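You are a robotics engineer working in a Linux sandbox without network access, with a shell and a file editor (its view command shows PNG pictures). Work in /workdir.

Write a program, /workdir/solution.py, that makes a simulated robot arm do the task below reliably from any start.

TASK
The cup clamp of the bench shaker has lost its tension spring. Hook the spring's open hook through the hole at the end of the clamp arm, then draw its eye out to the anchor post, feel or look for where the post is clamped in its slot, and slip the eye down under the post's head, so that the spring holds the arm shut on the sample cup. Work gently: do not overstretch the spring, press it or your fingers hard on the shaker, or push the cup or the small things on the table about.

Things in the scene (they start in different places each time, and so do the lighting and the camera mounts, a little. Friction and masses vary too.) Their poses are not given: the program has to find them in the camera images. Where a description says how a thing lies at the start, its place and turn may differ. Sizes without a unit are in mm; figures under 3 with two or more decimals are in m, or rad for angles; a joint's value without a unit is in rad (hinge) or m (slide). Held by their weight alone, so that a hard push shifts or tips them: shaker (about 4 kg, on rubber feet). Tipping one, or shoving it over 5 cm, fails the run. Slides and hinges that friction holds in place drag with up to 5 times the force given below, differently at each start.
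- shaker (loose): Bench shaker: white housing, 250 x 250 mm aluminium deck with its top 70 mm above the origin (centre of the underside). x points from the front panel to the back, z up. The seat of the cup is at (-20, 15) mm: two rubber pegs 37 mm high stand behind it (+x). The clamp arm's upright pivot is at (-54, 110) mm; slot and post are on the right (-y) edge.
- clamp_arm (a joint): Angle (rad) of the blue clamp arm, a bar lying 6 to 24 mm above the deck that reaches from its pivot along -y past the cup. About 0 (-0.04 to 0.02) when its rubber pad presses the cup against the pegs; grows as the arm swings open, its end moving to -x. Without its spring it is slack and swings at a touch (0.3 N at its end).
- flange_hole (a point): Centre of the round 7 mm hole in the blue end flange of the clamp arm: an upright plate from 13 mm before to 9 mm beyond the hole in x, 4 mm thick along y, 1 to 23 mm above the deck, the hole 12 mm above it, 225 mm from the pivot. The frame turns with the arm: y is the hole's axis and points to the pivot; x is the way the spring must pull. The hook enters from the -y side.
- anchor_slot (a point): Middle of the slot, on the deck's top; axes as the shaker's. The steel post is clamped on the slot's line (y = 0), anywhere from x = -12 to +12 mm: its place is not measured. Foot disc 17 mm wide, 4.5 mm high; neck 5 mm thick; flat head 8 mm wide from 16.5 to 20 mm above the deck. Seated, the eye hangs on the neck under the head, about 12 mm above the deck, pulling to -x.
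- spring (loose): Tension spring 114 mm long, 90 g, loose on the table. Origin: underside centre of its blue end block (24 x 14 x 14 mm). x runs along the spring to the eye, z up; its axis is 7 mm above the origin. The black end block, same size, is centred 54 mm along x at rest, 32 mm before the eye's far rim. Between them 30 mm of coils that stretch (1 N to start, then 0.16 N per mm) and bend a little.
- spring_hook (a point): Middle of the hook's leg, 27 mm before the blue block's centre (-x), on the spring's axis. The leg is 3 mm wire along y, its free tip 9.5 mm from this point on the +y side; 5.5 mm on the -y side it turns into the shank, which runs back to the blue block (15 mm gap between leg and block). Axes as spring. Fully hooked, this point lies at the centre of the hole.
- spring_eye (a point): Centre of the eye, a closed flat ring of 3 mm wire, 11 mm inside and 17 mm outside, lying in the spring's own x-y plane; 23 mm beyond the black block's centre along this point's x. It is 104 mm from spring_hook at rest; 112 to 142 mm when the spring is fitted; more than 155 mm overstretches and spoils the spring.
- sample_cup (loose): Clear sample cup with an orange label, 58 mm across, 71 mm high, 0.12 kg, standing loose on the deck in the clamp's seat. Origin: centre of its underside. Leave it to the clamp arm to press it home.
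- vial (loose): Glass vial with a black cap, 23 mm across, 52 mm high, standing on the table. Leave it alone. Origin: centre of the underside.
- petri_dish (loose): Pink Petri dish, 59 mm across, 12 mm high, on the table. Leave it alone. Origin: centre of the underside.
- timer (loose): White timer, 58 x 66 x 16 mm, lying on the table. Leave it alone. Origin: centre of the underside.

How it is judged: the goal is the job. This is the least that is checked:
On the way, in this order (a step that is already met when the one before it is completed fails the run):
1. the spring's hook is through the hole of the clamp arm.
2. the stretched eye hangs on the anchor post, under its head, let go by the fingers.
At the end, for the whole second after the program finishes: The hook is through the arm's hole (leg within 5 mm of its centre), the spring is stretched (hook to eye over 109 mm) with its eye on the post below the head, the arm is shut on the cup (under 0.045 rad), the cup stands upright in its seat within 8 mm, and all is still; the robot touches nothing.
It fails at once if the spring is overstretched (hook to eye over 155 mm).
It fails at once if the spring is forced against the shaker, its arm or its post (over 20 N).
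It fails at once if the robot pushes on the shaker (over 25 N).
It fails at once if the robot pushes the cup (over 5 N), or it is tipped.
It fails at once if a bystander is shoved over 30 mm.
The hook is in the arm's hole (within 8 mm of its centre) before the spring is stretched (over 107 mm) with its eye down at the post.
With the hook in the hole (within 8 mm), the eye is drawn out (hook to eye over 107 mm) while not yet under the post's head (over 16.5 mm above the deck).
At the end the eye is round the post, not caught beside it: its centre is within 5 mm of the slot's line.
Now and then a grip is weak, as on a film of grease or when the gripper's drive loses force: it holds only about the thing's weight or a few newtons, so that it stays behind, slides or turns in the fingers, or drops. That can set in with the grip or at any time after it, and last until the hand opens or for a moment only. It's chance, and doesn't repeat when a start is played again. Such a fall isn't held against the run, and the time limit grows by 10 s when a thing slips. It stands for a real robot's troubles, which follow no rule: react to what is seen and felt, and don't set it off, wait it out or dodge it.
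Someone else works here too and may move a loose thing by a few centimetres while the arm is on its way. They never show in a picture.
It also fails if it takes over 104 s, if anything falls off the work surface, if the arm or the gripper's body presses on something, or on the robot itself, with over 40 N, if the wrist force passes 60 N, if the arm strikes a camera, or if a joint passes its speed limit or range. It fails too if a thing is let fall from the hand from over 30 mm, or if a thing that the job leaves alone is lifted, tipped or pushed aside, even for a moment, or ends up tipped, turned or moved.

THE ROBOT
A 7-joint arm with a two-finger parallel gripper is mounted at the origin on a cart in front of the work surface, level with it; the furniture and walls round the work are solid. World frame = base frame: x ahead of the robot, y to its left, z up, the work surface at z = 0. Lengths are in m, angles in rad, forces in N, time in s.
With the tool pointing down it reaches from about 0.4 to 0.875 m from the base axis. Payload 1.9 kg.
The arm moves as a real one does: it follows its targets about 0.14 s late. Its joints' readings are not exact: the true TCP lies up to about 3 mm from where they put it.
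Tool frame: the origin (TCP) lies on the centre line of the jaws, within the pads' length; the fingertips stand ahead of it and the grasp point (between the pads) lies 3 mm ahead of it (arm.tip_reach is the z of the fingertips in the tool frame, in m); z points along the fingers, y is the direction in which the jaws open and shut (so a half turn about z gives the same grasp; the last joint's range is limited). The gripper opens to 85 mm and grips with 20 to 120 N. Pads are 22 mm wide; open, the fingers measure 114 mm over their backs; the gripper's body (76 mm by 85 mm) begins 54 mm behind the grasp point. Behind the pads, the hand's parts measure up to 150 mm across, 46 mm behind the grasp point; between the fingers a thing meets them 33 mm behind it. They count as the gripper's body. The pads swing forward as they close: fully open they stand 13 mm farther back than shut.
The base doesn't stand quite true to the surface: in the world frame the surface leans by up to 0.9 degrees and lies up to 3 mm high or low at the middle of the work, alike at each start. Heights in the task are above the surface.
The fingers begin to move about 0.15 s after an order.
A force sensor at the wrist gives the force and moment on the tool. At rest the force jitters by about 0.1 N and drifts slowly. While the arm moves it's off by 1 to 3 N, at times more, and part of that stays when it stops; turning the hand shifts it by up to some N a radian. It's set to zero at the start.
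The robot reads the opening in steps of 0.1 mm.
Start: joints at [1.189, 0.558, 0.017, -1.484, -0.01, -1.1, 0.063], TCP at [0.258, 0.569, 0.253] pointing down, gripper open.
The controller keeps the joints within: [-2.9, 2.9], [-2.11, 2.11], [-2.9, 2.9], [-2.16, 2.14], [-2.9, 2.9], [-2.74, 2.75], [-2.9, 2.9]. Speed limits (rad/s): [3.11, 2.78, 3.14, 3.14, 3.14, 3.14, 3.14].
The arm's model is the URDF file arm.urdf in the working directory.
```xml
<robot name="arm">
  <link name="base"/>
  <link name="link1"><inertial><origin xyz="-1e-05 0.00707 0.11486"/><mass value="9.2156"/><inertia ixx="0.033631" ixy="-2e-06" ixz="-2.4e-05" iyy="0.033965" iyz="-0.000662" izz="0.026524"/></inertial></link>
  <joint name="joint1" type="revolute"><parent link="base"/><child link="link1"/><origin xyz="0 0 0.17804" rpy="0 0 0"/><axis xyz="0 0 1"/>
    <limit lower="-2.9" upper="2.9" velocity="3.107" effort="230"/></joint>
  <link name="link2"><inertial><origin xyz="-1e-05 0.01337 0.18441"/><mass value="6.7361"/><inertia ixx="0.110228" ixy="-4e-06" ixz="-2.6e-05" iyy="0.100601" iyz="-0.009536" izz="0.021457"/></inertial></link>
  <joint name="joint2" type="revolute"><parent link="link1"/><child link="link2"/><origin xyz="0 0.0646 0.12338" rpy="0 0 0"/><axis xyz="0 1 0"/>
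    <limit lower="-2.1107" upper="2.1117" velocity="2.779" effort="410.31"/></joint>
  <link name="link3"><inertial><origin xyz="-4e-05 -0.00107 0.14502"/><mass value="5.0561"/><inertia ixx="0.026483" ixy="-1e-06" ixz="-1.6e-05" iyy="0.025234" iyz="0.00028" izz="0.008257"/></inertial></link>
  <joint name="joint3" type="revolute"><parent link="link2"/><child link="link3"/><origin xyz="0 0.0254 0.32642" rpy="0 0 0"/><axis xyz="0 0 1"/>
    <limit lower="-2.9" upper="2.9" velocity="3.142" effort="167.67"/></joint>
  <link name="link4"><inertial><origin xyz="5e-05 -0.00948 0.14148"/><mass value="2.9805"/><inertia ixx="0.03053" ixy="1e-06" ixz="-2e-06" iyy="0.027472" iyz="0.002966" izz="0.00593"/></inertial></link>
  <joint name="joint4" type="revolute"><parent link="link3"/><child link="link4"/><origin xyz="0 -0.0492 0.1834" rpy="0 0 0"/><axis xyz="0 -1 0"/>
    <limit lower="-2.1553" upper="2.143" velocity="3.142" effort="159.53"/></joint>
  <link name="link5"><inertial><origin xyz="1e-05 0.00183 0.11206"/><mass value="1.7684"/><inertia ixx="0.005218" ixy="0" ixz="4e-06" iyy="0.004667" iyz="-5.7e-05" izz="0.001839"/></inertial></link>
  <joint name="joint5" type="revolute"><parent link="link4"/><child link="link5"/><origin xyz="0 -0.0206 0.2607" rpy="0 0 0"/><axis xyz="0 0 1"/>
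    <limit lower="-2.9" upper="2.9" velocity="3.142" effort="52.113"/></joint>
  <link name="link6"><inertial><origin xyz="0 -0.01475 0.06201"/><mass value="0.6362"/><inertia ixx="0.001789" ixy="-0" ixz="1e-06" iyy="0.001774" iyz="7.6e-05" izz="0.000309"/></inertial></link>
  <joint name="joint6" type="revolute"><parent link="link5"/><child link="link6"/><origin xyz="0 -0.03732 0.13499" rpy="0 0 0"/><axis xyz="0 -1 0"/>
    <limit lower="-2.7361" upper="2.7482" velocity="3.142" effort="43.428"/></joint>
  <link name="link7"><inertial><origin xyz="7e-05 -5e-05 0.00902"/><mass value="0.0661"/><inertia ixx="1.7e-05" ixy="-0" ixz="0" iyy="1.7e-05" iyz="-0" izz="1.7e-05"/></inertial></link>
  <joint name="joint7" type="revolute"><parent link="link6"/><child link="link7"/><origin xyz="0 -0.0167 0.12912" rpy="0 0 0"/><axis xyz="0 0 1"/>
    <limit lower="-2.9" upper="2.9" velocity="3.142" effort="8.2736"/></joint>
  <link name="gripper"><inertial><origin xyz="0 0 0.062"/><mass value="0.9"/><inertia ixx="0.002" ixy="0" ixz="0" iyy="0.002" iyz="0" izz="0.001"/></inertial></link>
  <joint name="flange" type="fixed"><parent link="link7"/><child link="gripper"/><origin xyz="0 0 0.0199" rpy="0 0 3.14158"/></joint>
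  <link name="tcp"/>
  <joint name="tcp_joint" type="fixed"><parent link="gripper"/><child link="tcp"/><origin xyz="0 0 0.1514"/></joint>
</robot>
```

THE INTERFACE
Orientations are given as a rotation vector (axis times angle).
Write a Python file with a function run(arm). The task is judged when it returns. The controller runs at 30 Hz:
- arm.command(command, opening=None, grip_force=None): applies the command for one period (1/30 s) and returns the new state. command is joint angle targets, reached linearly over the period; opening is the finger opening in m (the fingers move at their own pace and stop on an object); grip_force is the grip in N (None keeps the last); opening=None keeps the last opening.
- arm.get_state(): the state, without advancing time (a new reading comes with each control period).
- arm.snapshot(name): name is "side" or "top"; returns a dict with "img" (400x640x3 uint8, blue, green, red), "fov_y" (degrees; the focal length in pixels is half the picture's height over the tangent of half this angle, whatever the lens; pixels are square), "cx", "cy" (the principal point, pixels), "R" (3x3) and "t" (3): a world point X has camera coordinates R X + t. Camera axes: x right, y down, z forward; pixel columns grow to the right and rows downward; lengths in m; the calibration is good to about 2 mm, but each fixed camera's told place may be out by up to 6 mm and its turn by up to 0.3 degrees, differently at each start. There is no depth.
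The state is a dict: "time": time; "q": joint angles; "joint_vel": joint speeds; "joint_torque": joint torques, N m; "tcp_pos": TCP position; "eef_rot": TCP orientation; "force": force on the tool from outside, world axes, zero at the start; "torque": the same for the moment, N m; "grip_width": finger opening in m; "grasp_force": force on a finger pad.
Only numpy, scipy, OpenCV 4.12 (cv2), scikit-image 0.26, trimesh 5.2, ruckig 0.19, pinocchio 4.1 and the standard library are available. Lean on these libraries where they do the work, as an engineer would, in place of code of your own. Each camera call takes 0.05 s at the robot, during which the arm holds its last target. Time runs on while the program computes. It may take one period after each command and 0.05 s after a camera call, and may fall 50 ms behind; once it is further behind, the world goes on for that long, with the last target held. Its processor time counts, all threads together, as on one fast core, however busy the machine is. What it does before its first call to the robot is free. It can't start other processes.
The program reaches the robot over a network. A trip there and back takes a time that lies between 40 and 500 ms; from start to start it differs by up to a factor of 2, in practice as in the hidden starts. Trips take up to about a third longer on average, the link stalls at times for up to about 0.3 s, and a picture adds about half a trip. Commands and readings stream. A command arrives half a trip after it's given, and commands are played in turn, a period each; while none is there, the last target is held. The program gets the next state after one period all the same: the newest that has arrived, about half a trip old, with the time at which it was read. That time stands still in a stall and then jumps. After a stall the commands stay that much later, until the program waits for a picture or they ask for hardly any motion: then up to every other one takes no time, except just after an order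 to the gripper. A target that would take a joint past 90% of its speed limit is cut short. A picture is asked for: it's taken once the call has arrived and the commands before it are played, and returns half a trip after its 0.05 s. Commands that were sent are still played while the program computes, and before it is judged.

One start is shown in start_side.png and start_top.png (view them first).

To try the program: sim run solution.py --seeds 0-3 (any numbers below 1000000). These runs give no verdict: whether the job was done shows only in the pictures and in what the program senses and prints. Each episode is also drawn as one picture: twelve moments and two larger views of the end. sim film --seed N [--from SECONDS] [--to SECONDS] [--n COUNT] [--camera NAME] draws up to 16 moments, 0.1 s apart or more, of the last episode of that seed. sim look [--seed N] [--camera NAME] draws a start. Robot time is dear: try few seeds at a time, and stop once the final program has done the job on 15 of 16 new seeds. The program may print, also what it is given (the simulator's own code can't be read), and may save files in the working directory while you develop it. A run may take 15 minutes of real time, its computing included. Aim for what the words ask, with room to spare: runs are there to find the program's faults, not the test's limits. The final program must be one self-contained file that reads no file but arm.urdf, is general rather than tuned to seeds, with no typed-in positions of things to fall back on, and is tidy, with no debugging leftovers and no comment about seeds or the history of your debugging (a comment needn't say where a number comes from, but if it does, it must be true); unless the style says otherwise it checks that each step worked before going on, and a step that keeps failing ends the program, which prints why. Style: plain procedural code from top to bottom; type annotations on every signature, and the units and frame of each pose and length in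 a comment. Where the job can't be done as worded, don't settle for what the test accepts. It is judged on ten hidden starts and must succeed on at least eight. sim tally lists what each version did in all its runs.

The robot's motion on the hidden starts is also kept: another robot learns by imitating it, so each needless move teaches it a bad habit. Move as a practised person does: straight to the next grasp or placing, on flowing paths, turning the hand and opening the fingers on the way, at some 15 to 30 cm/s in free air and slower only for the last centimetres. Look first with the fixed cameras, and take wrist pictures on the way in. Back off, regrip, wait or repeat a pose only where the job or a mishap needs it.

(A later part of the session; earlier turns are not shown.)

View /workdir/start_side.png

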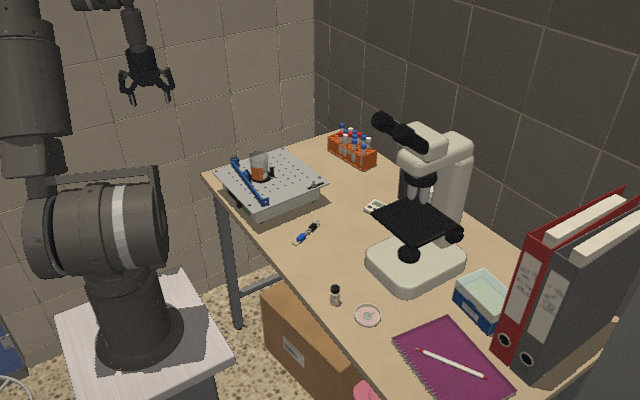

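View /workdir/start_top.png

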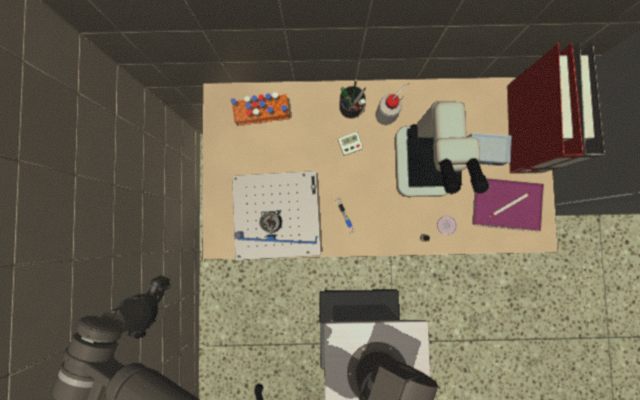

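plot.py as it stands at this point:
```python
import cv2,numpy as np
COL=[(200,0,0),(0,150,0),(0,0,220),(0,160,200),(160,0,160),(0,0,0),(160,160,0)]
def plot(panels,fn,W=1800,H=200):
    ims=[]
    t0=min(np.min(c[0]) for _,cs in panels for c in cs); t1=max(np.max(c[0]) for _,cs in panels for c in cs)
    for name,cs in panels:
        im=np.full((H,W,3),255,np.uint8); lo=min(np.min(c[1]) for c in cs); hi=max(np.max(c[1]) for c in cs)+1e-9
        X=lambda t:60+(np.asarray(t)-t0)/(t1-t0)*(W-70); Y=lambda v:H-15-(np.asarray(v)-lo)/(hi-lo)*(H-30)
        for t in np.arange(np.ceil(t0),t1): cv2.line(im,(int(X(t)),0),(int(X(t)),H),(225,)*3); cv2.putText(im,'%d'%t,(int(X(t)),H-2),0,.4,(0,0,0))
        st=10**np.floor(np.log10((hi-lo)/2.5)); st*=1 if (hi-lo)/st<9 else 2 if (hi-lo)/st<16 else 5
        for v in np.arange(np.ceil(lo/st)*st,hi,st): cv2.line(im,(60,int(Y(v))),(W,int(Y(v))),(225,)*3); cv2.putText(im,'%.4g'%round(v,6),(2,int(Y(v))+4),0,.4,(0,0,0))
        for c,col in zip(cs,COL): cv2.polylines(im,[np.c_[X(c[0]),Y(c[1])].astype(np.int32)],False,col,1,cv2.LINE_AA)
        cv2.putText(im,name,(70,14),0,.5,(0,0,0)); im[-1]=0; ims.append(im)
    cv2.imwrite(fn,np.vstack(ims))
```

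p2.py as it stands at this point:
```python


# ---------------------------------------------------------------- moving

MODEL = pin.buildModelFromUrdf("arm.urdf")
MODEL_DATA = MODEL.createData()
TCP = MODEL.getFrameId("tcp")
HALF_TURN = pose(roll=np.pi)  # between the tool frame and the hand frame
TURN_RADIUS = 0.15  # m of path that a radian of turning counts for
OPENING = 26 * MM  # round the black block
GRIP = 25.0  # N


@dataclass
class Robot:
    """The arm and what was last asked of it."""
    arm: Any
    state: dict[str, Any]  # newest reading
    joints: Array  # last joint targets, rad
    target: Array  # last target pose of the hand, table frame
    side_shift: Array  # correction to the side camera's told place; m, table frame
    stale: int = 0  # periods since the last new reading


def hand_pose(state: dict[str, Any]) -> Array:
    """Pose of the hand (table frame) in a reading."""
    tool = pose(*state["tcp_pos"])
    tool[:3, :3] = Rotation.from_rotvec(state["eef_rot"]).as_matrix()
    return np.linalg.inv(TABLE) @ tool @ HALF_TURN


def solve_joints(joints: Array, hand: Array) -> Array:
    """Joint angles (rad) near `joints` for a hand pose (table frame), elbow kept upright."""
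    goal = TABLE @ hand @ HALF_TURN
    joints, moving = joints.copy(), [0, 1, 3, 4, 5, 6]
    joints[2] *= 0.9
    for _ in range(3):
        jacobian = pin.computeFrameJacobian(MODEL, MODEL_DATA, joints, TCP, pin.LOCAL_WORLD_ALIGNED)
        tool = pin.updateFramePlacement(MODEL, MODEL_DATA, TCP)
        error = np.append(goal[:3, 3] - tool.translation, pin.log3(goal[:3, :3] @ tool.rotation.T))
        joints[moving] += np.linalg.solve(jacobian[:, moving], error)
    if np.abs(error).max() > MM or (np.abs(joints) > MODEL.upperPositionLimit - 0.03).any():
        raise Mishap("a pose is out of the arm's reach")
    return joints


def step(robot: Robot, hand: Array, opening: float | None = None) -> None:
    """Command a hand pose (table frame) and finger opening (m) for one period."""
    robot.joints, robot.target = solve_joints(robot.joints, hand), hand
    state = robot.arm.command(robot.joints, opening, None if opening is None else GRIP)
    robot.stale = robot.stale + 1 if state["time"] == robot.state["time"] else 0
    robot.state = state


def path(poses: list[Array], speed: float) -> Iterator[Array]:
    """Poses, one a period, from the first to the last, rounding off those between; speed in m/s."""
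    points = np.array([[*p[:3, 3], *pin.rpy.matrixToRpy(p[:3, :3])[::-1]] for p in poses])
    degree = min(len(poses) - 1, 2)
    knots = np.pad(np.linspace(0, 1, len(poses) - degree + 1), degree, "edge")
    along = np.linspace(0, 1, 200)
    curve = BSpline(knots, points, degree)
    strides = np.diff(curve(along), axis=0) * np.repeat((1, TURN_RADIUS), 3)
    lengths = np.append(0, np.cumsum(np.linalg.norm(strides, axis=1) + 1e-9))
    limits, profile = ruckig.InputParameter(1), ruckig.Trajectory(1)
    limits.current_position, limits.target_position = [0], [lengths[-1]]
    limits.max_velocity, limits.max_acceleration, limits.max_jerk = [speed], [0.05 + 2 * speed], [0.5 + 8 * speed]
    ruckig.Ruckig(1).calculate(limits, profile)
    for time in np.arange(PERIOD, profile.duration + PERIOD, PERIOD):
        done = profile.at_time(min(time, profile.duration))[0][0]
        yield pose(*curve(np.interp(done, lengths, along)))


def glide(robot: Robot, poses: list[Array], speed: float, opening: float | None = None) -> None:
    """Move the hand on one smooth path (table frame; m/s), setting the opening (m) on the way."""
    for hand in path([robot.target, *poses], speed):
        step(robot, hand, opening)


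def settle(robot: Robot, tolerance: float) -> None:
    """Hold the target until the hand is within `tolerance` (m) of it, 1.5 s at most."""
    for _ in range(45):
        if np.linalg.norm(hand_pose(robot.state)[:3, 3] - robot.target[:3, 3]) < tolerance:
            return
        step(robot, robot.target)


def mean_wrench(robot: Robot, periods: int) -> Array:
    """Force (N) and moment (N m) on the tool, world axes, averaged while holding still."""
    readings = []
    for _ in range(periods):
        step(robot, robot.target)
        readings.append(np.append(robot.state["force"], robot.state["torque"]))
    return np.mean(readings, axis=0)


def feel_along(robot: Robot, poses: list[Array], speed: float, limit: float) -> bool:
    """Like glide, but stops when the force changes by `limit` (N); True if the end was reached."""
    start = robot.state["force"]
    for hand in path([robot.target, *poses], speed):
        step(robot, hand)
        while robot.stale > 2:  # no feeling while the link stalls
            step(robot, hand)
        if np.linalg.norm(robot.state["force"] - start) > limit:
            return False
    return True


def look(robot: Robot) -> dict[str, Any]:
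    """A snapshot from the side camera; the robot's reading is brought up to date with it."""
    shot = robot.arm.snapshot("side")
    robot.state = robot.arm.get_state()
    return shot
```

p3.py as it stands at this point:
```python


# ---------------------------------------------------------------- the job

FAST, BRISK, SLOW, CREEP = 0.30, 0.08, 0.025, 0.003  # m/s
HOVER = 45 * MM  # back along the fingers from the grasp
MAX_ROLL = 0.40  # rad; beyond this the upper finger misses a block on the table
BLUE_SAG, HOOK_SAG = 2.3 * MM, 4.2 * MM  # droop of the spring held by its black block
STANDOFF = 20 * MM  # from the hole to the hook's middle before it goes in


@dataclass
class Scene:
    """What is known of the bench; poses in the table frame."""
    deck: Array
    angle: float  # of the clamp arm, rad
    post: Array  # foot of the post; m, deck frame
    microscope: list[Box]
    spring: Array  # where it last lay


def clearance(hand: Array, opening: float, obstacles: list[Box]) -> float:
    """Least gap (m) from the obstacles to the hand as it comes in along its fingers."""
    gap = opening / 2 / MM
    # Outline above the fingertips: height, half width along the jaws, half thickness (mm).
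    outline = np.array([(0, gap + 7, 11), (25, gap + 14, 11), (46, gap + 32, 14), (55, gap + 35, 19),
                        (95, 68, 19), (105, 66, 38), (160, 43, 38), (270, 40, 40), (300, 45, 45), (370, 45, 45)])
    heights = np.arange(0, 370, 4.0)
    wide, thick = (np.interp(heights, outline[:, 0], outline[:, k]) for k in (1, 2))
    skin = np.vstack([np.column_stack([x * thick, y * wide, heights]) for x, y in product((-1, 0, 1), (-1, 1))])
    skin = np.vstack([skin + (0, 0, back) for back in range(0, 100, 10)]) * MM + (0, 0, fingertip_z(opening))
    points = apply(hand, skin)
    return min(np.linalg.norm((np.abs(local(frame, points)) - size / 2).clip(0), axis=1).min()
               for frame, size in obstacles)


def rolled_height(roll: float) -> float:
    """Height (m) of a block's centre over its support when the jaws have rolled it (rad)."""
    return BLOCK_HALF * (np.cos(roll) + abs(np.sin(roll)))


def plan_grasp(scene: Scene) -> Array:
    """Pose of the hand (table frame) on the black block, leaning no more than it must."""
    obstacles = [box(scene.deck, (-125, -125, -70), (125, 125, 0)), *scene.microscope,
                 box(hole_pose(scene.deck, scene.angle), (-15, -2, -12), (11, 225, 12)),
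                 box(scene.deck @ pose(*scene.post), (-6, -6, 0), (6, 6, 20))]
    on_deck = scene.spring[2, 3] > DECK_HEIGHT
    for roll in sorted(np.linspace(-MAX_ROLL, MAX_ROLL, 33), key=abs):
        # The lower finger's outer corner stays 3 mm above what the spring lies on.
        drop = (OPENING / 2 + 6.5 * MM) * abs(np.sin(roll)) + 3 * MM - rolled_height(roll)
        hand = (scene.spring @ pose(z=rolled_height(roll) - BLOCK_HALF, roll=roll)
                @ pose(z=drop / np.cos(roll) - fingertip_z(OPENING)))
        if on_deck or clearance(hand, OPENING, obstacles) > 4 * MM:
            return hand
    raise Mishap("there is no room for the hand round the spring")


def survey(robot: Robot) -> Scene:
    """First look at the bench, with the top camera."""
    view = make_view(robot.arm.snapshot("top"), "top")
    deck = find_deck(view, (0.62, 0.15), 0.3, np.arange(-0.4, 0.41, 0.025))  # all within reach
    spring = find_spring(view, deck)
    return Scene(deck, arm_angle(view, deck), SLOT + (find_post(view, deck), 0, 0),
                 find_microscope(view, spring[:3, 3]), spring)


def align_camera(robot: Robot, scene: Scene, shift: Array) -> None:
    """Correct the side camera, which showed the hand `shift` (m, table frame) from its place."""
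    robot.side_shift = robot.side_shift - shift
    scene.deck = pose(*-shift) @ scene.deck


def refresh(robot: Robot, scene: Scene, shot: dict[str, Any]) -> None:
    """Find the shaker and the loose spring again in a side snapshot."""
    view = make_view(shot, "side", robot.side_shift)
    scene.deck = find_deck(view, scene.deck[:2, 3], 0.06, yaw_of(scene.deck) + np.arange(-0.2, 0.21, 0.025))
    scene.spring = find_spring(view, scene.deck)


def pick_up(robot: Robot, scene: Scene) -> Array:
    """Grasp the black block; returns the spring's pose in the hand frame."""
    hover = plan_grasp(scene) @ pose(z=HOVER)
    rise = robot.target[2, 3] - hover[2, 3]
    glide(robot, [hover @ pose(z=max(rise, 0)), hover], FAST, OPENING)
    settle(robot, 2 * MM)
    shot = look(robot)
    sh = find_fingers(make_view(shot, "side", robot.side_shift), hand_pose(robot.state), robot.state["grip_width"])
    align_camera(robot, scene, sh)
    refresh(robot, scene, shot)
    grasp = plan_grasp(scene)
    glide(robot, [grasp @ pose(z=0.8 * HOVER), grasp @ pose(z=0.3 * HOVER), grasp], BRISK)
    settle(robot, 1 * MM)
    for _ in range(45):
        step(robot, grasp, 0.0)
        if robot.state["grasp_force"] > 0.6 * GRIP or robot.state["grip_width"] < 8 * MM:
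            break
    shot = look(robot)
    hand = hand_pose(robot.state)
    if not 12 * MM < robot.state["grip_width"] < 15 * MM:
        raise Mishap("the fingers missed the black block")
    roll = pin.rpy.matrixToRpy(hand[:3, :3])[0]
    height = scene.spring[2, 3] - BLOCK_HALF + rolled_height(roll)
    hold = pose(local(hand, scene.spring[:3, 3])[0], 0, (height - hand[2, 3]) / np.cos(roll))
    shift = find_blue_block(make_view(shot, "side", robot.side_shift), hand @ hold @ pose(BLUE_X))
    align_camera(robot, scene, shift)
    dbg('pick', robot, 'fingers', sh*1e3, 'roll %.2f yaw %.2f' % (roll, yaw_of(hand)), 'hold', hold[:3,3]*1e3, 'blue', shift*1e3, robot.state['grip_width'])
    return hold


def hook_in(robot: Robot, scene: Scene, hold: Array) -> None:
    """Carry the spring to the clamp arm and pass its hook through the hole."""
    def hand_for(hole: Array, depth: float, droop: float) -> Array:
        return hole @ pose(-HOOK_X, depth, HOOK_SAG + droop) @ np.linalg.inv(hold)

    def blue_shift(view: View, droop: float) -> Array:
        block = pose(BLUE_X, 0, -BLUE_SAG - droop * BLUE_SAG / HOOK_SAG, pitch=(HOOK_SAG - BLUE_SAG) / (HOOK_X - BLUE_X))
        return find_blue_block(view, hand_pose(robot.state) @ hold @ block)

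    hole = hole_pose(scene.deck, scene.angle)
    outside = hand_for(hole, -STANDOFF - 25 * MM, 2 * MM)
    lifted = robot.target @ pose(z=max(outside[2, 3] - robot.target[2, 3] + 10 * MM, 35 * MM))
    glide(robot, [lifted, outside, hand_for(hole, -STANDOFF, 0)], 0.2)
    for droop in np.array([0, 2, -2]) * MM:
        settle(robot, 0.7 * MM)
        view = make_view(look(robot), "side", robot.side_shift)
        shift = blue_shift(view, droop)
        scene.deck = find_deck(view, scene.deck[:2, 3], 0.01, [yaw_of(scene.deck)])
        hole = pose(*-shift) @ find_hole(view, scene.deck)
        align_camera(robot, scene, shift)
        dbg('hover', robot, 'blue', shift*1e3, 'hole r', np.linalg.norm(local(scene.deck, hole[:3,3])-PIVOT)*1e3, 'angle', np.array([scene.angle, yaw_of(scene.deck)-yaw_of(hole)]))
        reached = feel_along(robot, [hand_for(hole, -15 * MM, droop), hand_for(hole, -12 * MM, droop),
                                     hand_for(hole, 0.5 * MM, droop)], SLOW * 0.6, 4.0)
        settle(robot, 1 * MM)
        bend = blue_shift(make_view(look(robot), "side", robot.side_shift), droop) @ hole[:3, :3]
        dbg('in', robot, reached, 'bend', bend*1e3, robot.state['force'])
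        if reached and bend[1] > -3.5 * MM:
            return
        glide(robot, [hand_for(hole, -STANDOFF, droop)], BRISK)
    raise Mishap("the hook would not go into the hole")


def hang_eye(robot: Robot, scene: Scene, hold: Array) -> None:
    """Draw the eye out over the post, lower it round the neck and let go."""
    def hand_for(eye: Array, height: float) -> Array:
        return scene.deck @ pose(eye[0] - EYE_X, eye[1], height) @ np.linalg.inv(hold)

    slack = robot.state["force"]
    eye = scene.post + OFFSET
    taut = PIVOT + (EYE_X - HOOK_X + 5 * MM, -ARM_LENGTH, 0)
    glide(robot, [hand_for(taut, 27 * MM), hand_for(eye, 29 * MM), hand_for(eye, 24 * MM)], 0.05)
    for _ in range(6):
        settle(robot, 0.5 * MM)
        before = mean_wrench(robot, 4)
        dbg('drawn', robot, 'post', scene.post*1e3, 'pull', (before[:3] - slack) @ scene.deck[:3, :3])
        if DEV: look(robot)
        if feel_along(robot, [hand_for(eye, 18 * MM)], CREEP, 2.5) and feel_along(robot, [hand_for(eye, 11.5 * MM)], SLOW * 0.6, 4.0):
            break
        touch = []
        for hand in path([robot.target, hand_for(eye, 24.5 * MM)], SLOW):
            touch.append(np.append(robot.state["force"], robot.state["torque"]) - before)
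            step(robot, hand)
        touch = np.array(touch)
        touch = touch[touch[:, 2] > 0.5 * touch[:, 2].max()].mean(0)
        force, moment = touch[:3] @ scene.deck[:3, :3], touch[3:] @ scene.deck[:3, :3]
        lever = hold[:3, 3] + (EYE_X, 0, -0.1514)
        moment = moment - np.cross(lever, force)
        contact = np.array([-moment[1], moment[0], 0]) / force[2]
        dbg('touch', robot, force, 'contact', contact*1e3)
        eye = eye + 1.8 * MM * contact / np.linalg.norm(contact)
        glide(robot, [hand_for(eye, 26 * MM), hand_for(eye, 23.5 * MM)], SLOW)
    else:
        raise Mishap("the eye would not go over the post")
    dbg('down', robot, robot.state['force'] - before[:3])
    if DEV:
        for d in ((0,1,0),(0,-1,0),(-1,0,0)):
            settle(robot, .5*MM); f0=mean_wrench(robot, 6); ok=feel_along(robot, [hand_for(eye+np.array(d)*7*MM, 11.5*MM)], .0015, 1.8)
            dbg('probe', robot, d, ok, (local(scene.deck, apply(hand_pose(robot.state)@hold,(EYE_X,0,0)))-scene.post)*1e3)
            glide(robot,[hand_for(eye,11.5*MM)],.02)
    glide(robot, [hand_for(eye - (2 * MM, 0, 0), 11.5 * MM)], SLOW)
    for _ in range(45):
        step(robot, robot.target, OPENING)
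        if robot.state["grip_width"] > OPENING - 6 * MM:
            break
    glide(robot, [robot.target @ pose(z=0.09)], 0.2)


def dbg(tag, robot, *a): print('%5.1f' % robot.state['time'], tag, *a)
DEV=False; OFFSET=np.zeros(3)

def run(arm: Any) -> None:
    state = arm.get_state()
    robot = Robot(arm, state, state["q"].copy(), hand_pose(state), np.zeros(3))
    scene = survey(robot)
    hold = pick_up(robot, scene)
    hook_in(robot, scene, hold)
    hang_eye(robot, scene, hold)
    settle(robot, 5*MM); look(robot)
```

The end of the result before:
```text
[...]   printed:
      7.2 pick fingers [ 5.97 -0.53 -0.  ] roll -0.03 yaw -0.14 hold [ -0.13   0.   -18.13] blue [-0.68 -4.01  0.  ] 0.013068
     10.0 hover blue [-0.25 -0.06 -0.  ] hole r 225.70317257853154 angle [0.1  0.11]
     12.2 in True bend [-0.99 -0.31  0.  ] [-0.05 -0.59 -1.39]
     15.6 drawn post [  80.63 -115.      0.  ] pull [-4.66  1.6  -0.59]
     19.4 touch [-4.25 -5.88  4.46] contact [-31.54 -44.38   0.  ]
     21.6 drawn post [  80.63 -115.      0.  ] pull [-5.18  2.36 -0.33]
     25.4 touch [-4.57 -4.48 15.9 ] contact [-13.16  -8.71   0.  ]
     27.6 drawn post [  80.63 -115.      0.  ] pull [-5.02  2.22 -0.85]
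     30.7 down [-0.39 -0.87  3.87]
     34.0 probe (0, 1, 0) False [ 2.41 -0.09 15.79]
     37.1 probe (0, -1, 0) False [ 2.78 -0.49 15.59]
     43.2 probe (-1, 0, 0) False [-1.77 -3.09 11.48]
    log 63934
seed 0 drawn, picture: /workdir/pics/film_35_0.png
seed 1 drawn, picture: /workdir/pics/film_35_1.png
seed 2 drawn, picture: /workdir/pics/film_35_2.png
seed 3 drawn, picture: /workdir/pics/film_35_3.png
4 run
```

```bash
cd /workdir; export OMP_NUM_THREADS=1 OPENBLAS_NUM_THREADS=1; cat > pl.py <<'E'
import pickle,sys
from plot import plot
exec(open('p1.py').read()+open('p2.py').read())
f,t0,t1=sys.argv[1],float(sys.argv[2]),float(sys.argv[3])
L=[e for e in pickle.load(open(f'data/{f}.pkl','rb')) if e[0]=='c' and t0<e[1]['time']<t1]
t=np.array([e[1]['time'] for e in L]); P=np.array([e[1]['tcp_pos'] for e in L])*1e3; F=np.array([e[1]['force'] for e in L])
C=[]
for e in L: pin.framesForwardKinematics(MODEL,MODEL_DATA,e[2]); C.append(MODEL_DATA.oMf[TCP].translation*1e3)
C=np.array(C); Q=np.array([e[2] for e in L]); q=np.array([e[1]['q'] for e in L]); tau=np.array([e[1]['joint_torque'] for e in L])
d=float(sys.argv[4]) if len(sys.argv)>4 else .35
Qd=np.array([np.interp(t-d,t,a) for a in Q.T]).T; Cd=np.array([np.interp(t-d,t,a) for a in C.T]).T
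plot([('z',[(t,P[:,2]),(t,Cd[:,2])]),('xyz err',[(t,(P-Cd)[:,k].clip(-6,6)) for k in range(3)]),('F',[(t,F[:,k]) for k in range(3)]),('q err 1 2 4 6 5 7',[(t,((q-Qd)[:,j]*1e3).clip(-15,15)) for j in (0,1,3,5,4,6)]),('tau 1 2 4',[(t,tau[:,j]-tau[:,j].mean()) for j in (0,1,3)]),('tau 5 6',[(t,tau[:,j]) for j in (4,5)])],'a.png',H=230)
E
python pl.py r1_63934 9 44 .3; cp a.png b.png; python pl.py r1_11795 9 37 .42
```

View /workdir/b.png

View /workdir/a.png

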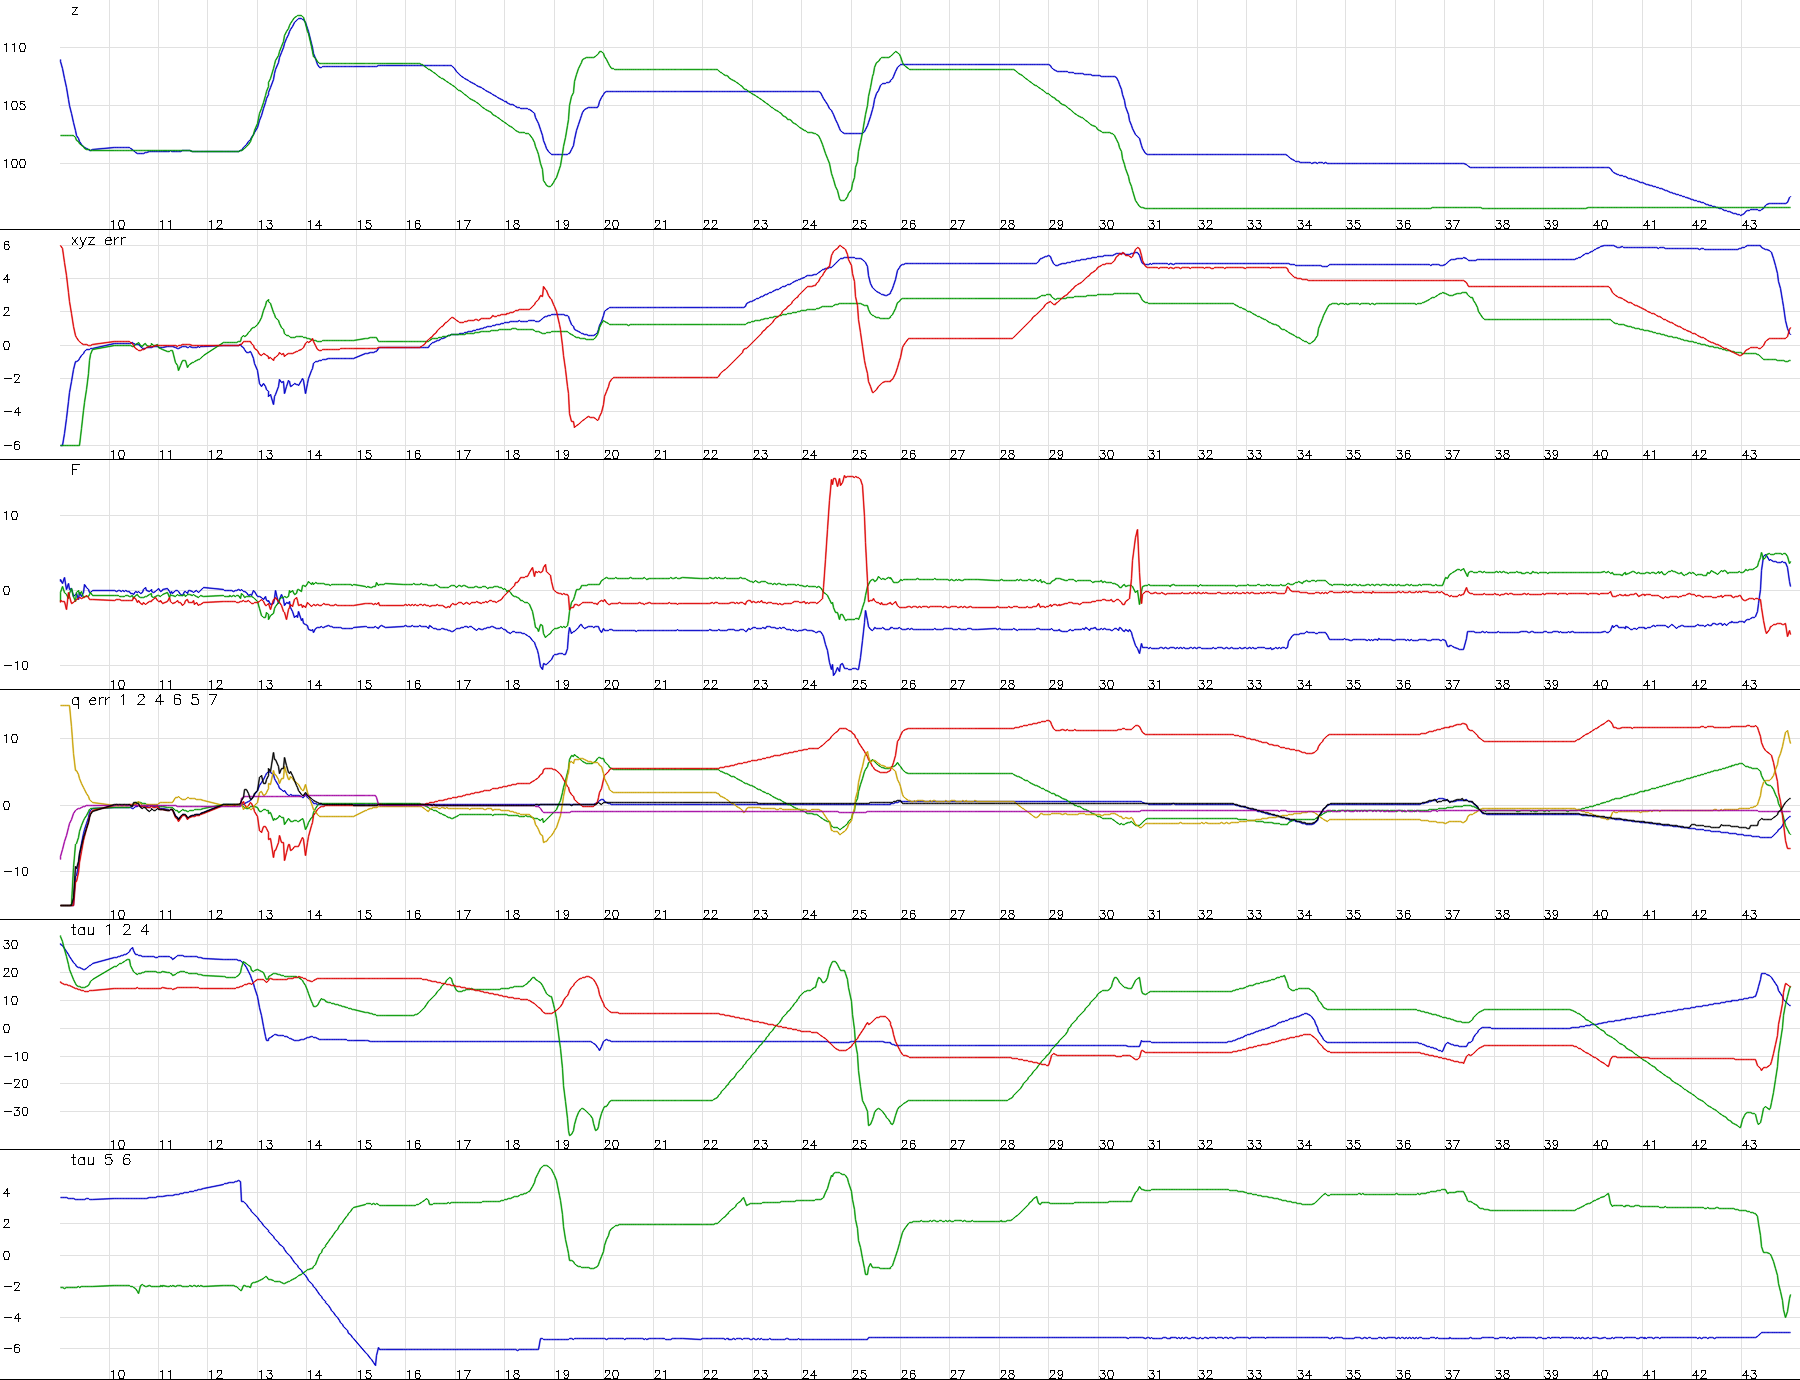

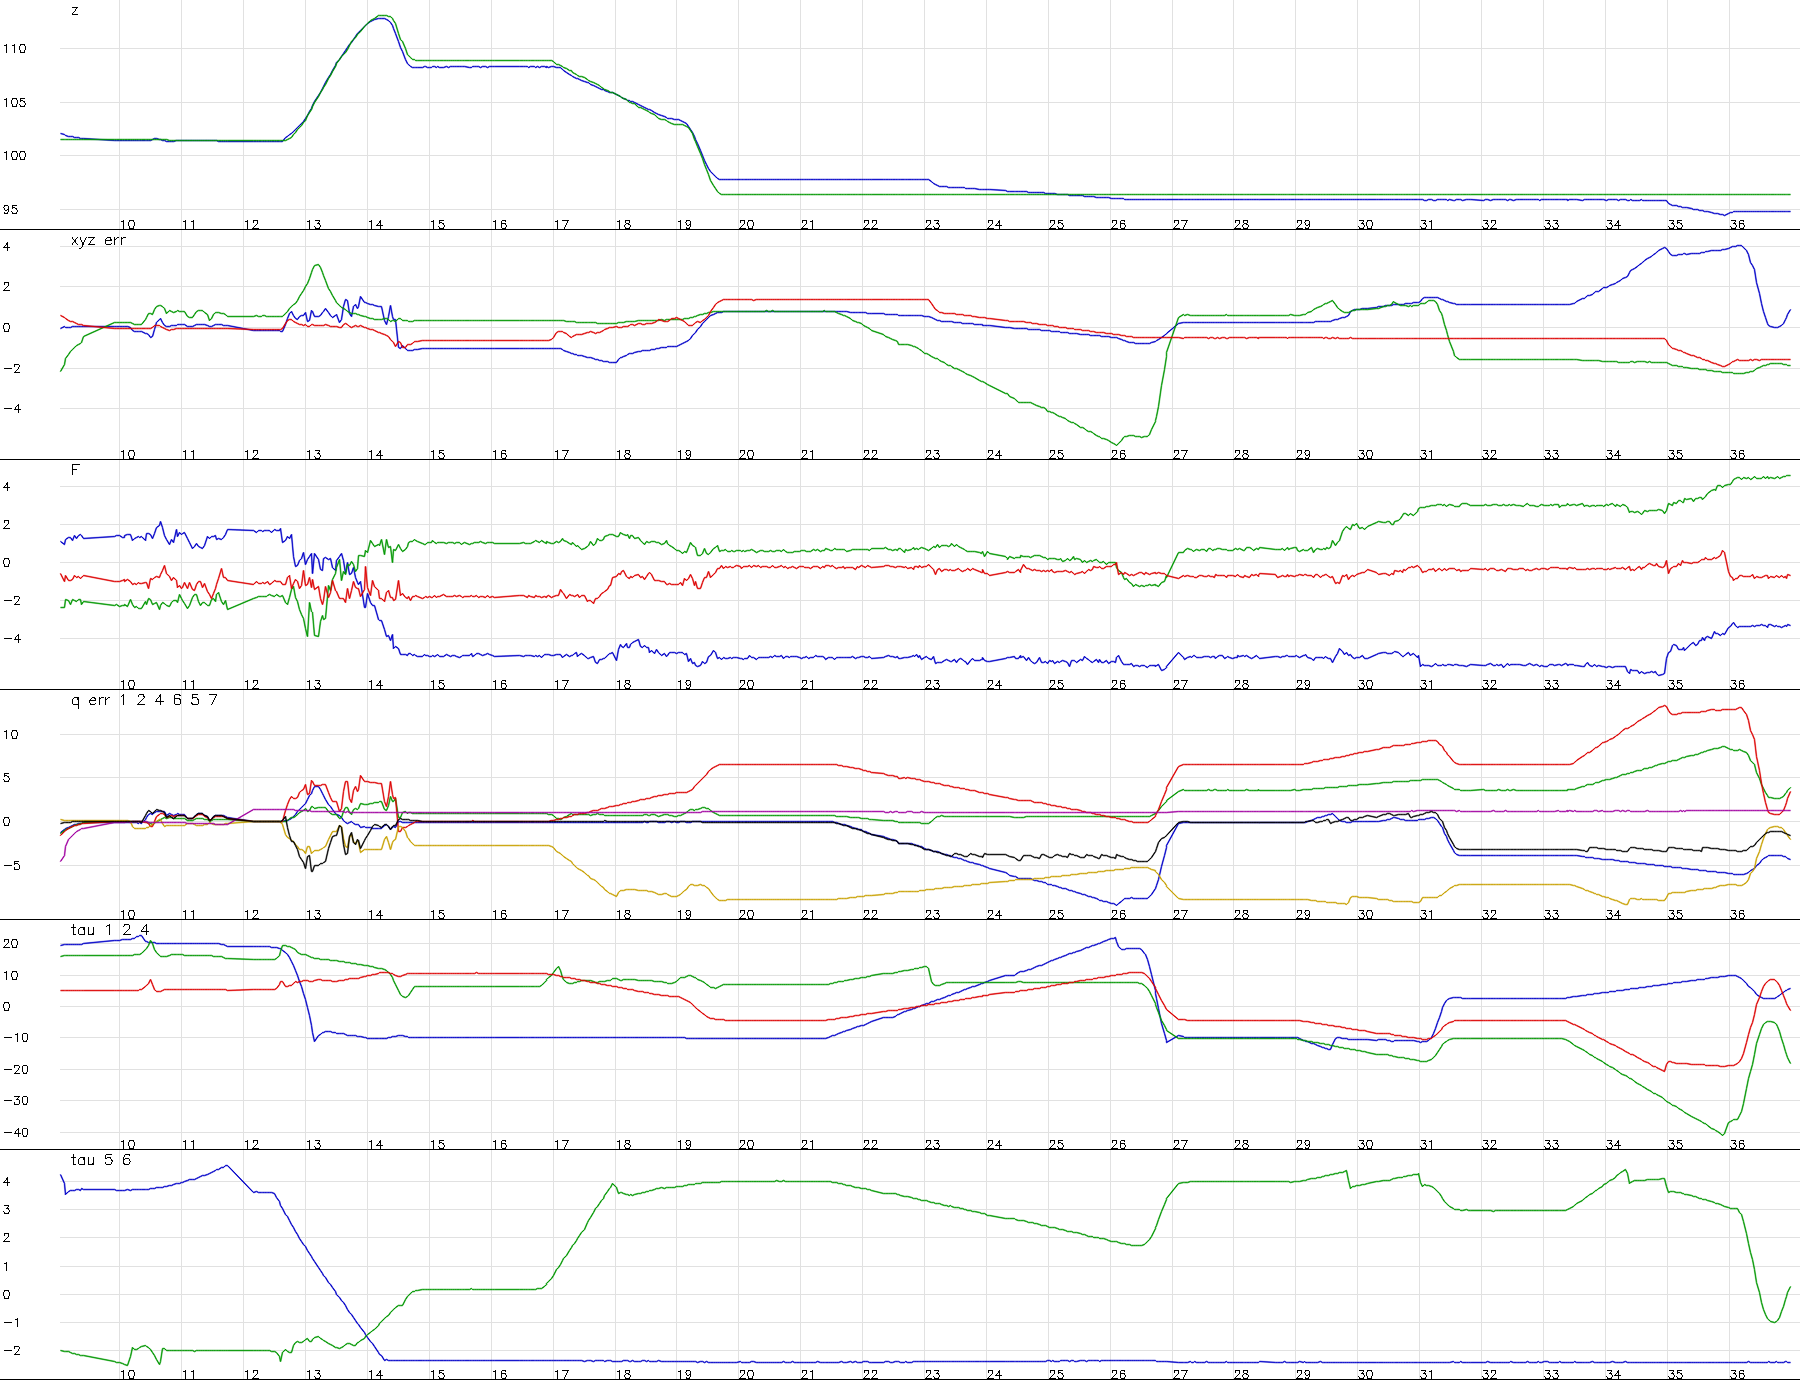

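```bash
cd /workdir; export OMP_NUM_THREADS=1 OPENBLAS_NUM_THREADS=1
cat > t10.py <<'E'
import pickle,glob
exec(open('p1.py').read()+open('p2.py').read())
np.set_printoptions(precision=2,suppress=True,linewidth=200)
for f in glob.glob('data/r1_*'):
    L=[e[1] for e in pickle.load(open(f,'rb')) if e[0]=='c' and e[1]['time']>12]
    F=np.array([s['force'] for s in L]); M=np.array([s['torque'] for s in L]); dF=F[6:]-F[:-6]; dM=M[6:]-M[:-6]; k=np.linalg.norm(dF,axis=1)>3
    print(f,k.sum(),np.linalg.lstsq(dF[k],dM[k],rcond=None)[0].T.ravel()*1e3)
E
python t10.py
python - <<'E'
s=open('p2.py').read()
s=s.replace('''def step(robot''','''def nod(robot: Robot, hand: Array, drop: float) -> Array:
    """Hand pose (table frame) `drop` (m) below `hand`, reached by the shoulder joint alone."""
    joints = solve_joints(solve_joints(robot.joints, hand), hand)
    jacobian = pin.computeFrameJacobian(MODEL, MODEL_DATA, joints, TCP, pin.LOCAL_WORLD_ALIGNED)
    joints[1] -= drop / jacobian[2, 1]
    pin.framesForwardKinematics(MODEL, MODEL_DATA, joints)
    return np.linalg.inv(TABLE) @ MODEL_DATA.oMf[TCP].homogeneous @ HALF_TURN


def step(robot''')
s=s.replace("solve_joints(solve_joints(robot.joints, hand), hand)","solve_joints(robot.joints, hand)")
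s=s.replace('''def settle(robot: Robot, tolerance: float) -> None:
    """Hold the target until the hand is within `tolerance` (m) of it, 1.5 s at most."""
    for _ in range(45):
        if np.linalg.norm(hand_pose(robot.state)[:3, 3] - robot.target[:3, 3]) < tolerance:
            return
        step(robot, robot.target)
''','''def settle(robot: Robot, tolerance: float) -> None:
    """Hold the target until the hand is within `tolerance` (m) of it, 0.8 s at most."""
    for _ in range(24):
        if np.linalg.norm(hand_pose(robot.state)[:3, 3] - robot.target[:3, 3]) < tolerance:
            return
        step(robot, robot.target)
''')
open('p2.py','w').write(s)
s=open('p3.py').read()
a=s.index("    slack = robot"); b=s.index("    for _ in range(45):\n        step(robot, robot.target, OPENING)")
s=s[:a]+'''    slack = robot.state["force"]
    eye = scene.post + OFFSET
    taut = PIVOT + (EYE_X - HOOK_X + 5 * MM, -ARM_LENGTH + 4 * MM, 0)
    err=lambda:(local(scene.deck, apply(hand_pose(robot.state)@hold,(EYE_X,0,0)))-scene.post)*1e3
    for _ in range(6):
        entry = hand_for(eye, 20 * MM)
        above, near, past, seated = (nod(robot, entry, drop * MM) for drop in (-6.5, -3, 1.2, 8))
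        glide(robot, [hand_for(taut, 26 * MM), above], 0.04)
        glide(robot, [near], SLOW)
        settle(robot, 0.5 * MM)
        before = mean_wrench(robot, 4)
        dbg('drawn', robot, 'post', scene.post[0]*1e3, 'pull', (before[:3] - slack) @ scene.deck[:3, :3], 'err', (hand_pose(robot.state)-near)[:3,3]*1e3)
        if DEV: look(robot)
        if feel_along(robot, [past], CREEP, 3.0) and feel_along(robot, [seated], SLOW * 0.5, 5.0):
            break
        touch = []; e0=err()
        for hand in path([robot.target, nod(robot, entry, -11 * MM)], BRISK):
            touch.append(np.append(robot.state["force"], robot.state["torque"]) - before)
            step(robot, hand)
        touch = np.array(touch); pk=touch[:,2].max()
        touch = touch[touch[:, 2] > 0.5 * touch[:, 2].max()].mean(0)
        force, moment = touch[:3] @ scene.deck[:3, :3], touch[3:] @ scene.deck[:3, :3]
        lever = hold[:3, 3] + (EYE_X, 0, -0.118)
        moment = moment - np.cross(lever, force)
        contact = np.array([-moment[1], moment[0], 0]) / force[2]
        dbg('touch', robot, 'at', e0, force, pk, 'contact', contact*1e3)
        eye = eye + 1.8 * MM * contact / np.linalg.norm(contact)
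        glide(robot, [hand_for(taut, 29 * MM)], BRISK)
    else:
        raise Mishap("the eye would not go over the post")
    settle(robot, 1 * MM)
    dbg('down', robot, robot.state['force'] - before[:3], err())
    if DEV:
        def jp(j,d):
            q=robot.joints.copy(); q[j]+=d; pin.framesForwardKinematics(MODEL, MODEL_DATA, q); return np.linalg.inv(TABLE) @ MODEL_DATA.oMf[TCP].homogeneous @ HALF_TURN
        for j,d,bk in ((5,-.02,None),(0,-.012,.009),(0,.02,-.012)):
            mean_wrench(robot, 15); ok=feel_along(robot, [jp(j,d)], .0025 if j==0 else .0025, 4.0)
            dbg('probe', robot, j,d, ok, err(), (robot.state['force']-before[:3])@scene.deck[:3,:3])
            if bk: glide(robot,[jp(j,bk)],.03)
            else: glide(robot,[jp(j,.018)],.03); dbg('back',robot,mean_wrench(robot,15)[:3]-before[:3],err())
'''+s[b:]
s=s.replace("0.025, 0.003","0.025, 0.0025")
open('p3.py','w').write(s)
E
mk(){ (cat p1.py p2.py p3.py; echo "$1"; cat rec.py) > dev.py; }; mk "TAG='r2';DEV=True"; sim run dev.py --seeds 0-3
```

```text
data/r1_50297.pkl 37 [  -1.7   213.86   -9.24 -186.98   -4.32  -13.7    -2.4    14.91  -11.45]
data/r1_63934.pkl 74 [  -0.66  197.98   -1.49 -180.15   -4.3   -18.53   19.6    -6.1     2.6 ]
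data/r1_64438.pkl 38 [  -1.8   160.13  -14.03 -178.65   18.91  -15.46   14.72  -57.53   -7.66]
data/r1_11795.pkl 7 [-108.35   99.67   -7.02 -227.84  -50.16 -156.46   13.77  -46.67  -64.04]
seed 0: ran (31.7 s, 0.62 s of it while the program computed)
  peaks (forces smoothed over 0.04 s; joint_speed as a share of its limit): {'wrist_N': 13.42, 'joint_speed': 0.26}
  printed:
      6.9 pick fingers [-1.33  0.99  0.  ] roll -0.00 yaw 0.05 hold [ -0.05   0.   -17.79] blue [ 0.53 -0.33  0.  ] 0.013176
      9.7 hover blue [-0.27 -0.56 -0.  ] hole r 225.2750601252384 angle [0.16 0.16]
     12.1 in True bend [-0.1  -0.46 -0.  ] [ 1.63 -1.91 -1.16]
     16.3 drawn post 92.78909724285154 pull [-6.59  2.96 -0.48] err [-0.61  0.73 -0.41]
     19.8 down [1.95 1.17 2.22] [-2.95 -0.13 12.15]
     21.7 probe 5 -0.02 False [-3.25 -0.23 12.08] [5.24 3.12 0.31]
     22.9 back [1.4  1.18 0.44] [-1.56  0.36 12.27]
     25.1 probe 0 -0.012 False [-0.82 -1.78 12.26] [-1.07  4.39  0.93]
     27.1 probe 0 0.02 False [-0.88 -1.6  12.27] [0.05 2.03 0.73]
    log 11795
seed 1: stopped at 42.98 s: the program stopped with an error, or used up its computing time (42.98 s, 0.81 s of it while the program computed)
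  peaks (forces smoothed over 0.04 s; joint_speed as a share of its limit): {'wrist_N': 11.94, 'joint_speed': 0.31}
  printed:
    Traceback (most recent call last):
      File "/workdir/dev.py", line 793, in run
        try: _run(a)
             ~~~~^^^
      File "/workdir/dev.py", line 777, in run
        hang_eye(robot, scene, hold)
        ~~~~~~~~^^^^^^^^^^^^^^^^^^^^
      File "/workdir/dev.py", line 750, in hang_eye
        raise Mishap("the eye would not go over the post")
    program.Mishap: the eye would not go over the post
      7.3 pick fingers [ 5.67 -3.97 -0.  ] roll -0.33 yaw -0.42 hold [ -0.26   0.   -22.14] blue [-1.16 -2.83  0.  ] 0.013608
     10.1 hover blue [-1.15  1.52  0.  ] hole r 225.20721795201896 angle [0.11 0.12]
     12.3 in True bend [-0.2  -2.13  0.  ] [-1.6  -1.85 -1.2 ]
     16.0 drawn post 81.10489363774025 pull [-5.36  2.54  5.59] err [-0.07  1.38  0.53]
     17.8 touch at [ 0.99  1.54 23.22] [1.82 1.88 3.65] 4.132408874893003 contact [16.86 17.32  0.  ]
     21.5 drawn post 81.10489363774025 pull [-5.51  2.35  4.62] err [-0.03  0.83  0.23]
     23.3 touch at [ 2.22  2.28 22.94] [0.21 2.05 5.17] 6.018053526369165 contact [-6.24  2.19  0.  ]
     26.5 drawn post 81.10489363774025 pull [-2.76  2.53  3.83] err [-0.05  0.41  0.22]
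     27.7 touch at [ 0.8   2.5  23.23] [-3.76 -0.33  2.58] 2.788622733560631 contact [-86.37   9.     0.  ]
     30.8 drawn post 81.10489363774025 pull [-4.44  2.53  3.89] err [ 0.2  -0.06  0.21]
     32.6 touch at [-1.16  2.1  22.83] [0.93 0.79 4.37] 5.159203530690752 contact [10.96  4.09  0.  ]
     35.6 drawn post 81.10489363774025 pull [-3.38  1.88  2.92] err [-0.16  0.04  0.21]
     37.1 touch at [ 0.44  2.95 23.01] [-4.61  0.07  5.57] 6.54334697201096 contact [-51.25   2.04   0.  ]
     40.1 drawn post 81.10489363774025 pull [-4.79  1.88  3.78] err [0.23 0.25 0.13]
     41.9 touch at [-1.19  3.16 22.75] [1.4  1.11 5.01] 5.983107296246015 contact [14.02  2.12  0.  ]
    EXC Traceback (most recent call last):
      File "/workdir/dev.py", line 793, in run
        try: _run(a)
             ~~~~^^^
      File "/workdir/dev.py", line 777, in run
        hang_eye(robot, scene, hold)
        ~~~~~~~~^^^^^^^^^^^^^^^^^^^^
      File "/workdir/dev.py", line 750, in hang_eye
        raise Mishap("the eye would not go over the post")
    program.Mishap: the eye would not go over the post
    
    log 50297
seed 2: ran (55.63 s, 0.88 s of it while the program computed)
  peaks (forces smoothed over 0.04 s; joint_speed as a share of its limit): {'wrist_N': 9.53, 'joint_speed': 0.18}; upsets: ['spring was moved 19 mm at 2.9 s']
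  printed:
      6.7 pick fingers [11.01 12.94 -0.  ] roll -0.00 yaw -0.10 hold [ -0.37   0.   -17.81] blue [-0.35 -4.4  -0.  ] 0.013068
      9.5 hover blue [-0.98  0.71  0.  ] hole r 225.83585377297175 angle [0.14 0.14]
     11.5 in True bend [0.02 0.06 0.  ] [-0.69 -1.27 -0.66]
     15.5 drawn post 88.03605631400382 pull [-5.77 -2.6  -0.83] err [-2.7   3.41 -0.8 ]
     17.4 touch at [-2.47  3.53 21.09] [0.42 0.68 5.31] 6.138786173534006 contact [ 3.73 10.46  0.  ]
     21.4 drawn post 88.03605631400382 pull [-5.7  -3.54 -0.77] err [-2.79  3.29 -0.84]
     23.3 touch at [-1.99  5.09 20.9 ] [0.38 1.5  4.57] 5.407272491815605 contact [ 7.72 29.95  0.  ]
     27.3 drawn post 88.03605631400382 pull [-6.15 -4.7  -0.82] err [-1.97  2.01 -0.72]
     29.3 touch at [-0.64  5.57 20.89] [2.18 1.88 4.71] 5.276204310605078 contact [1.74 4.76 0.  ]
     33.3 drawn post 88.03605631400382 pull [-6.24 -5.32 -0.51] err [-2.08  1.85 -0.77]
     35.9 touch at [-0.6   6.94 19.29] [0.64 3.17 1.22] 1.49154593228613 contact [-35.24 152.96   0.  ]
     39.9 drawn post 88.03605631400382 pull [-5.87 -6.34 -0.76] err [-2.14  1.68 -0.8 ]
     43.8 down [0.62 0.81 0.81] [-3.52  7.23 10.99]
     47.1 probe 5 -0.02 True [-8.34  4.82 10.79] [1.29 2.45 0.51]
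     48.3 back [1.37 1.61 0.9 ] [-5.82  6.07 10.88]
     49.9 probe 0 -0.012 False [-5.29  4.86 10.86] [-0.06  5.58  0.99]
     51.6 probe 0 0.02 False [-5.36  5.   10.87] [0.48 3.68 1.06]
    log 64438
seed 3: ran (31.17 s, 1.1 s of it while the program computed)
  peaks (forces smoothed over 0.04 s; joint_speed as a share of its limit): {'wrist_N': 9.42, 'joint_speed': 0.21}; upsets: ['spring was moved 25 mm at 2.7 s']
  printed:
      7.2 pick fingers [ 5.97 -0.53 -0.  ] roll -0.03 yaw -0.14 hold [ -0.14   0.   -18.12] blue [-0.76 -4.03 -0.  ] 0.013068
     10.0 hover blue [0.09 0.37 0.  ] hole r 225.22765810722126 angle [0.1 0.1]
     12.2 in True bend [-1.27 -1.15 -0.  ] [-0.05 -0.7  -1.36]
     15.8 drawn post 80.62808089156904 pull [-4.78  1.79 -0.3 ] err [-0.36  0.61 -0.06]
     19.1 down [1.52 1.08 0.97] [-2.48 -0.33 12.2 ]
     20.5 probe 5 -0.02 False [-2.77 -0.84 11.83] [4.9  2.87 1.17]
     21.7 back [ 0.18 -0.37  0.8 ] [ 1.01  0.04 12.  ]
     24.6 probe 0 -0.012 False [ 2.35 -2.81 11.99] [-0.69  3.21  0.79]
     26.6 probe 0 0.02 False [ 2.13 -2.26 12.  ] [-0.19  0.89  0.61]
    log 63934
seed 0 drawn, picture: /workdir/pics/film_39_0.png
seed 1 drawn, picture: /workdir/pics/film_39_1.png
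seed 2 drawn, picture: /workdir/pics/film_39_2.png
seed 3 drawn, picture: /workdir/pics/film_39_3.png
4 run
```

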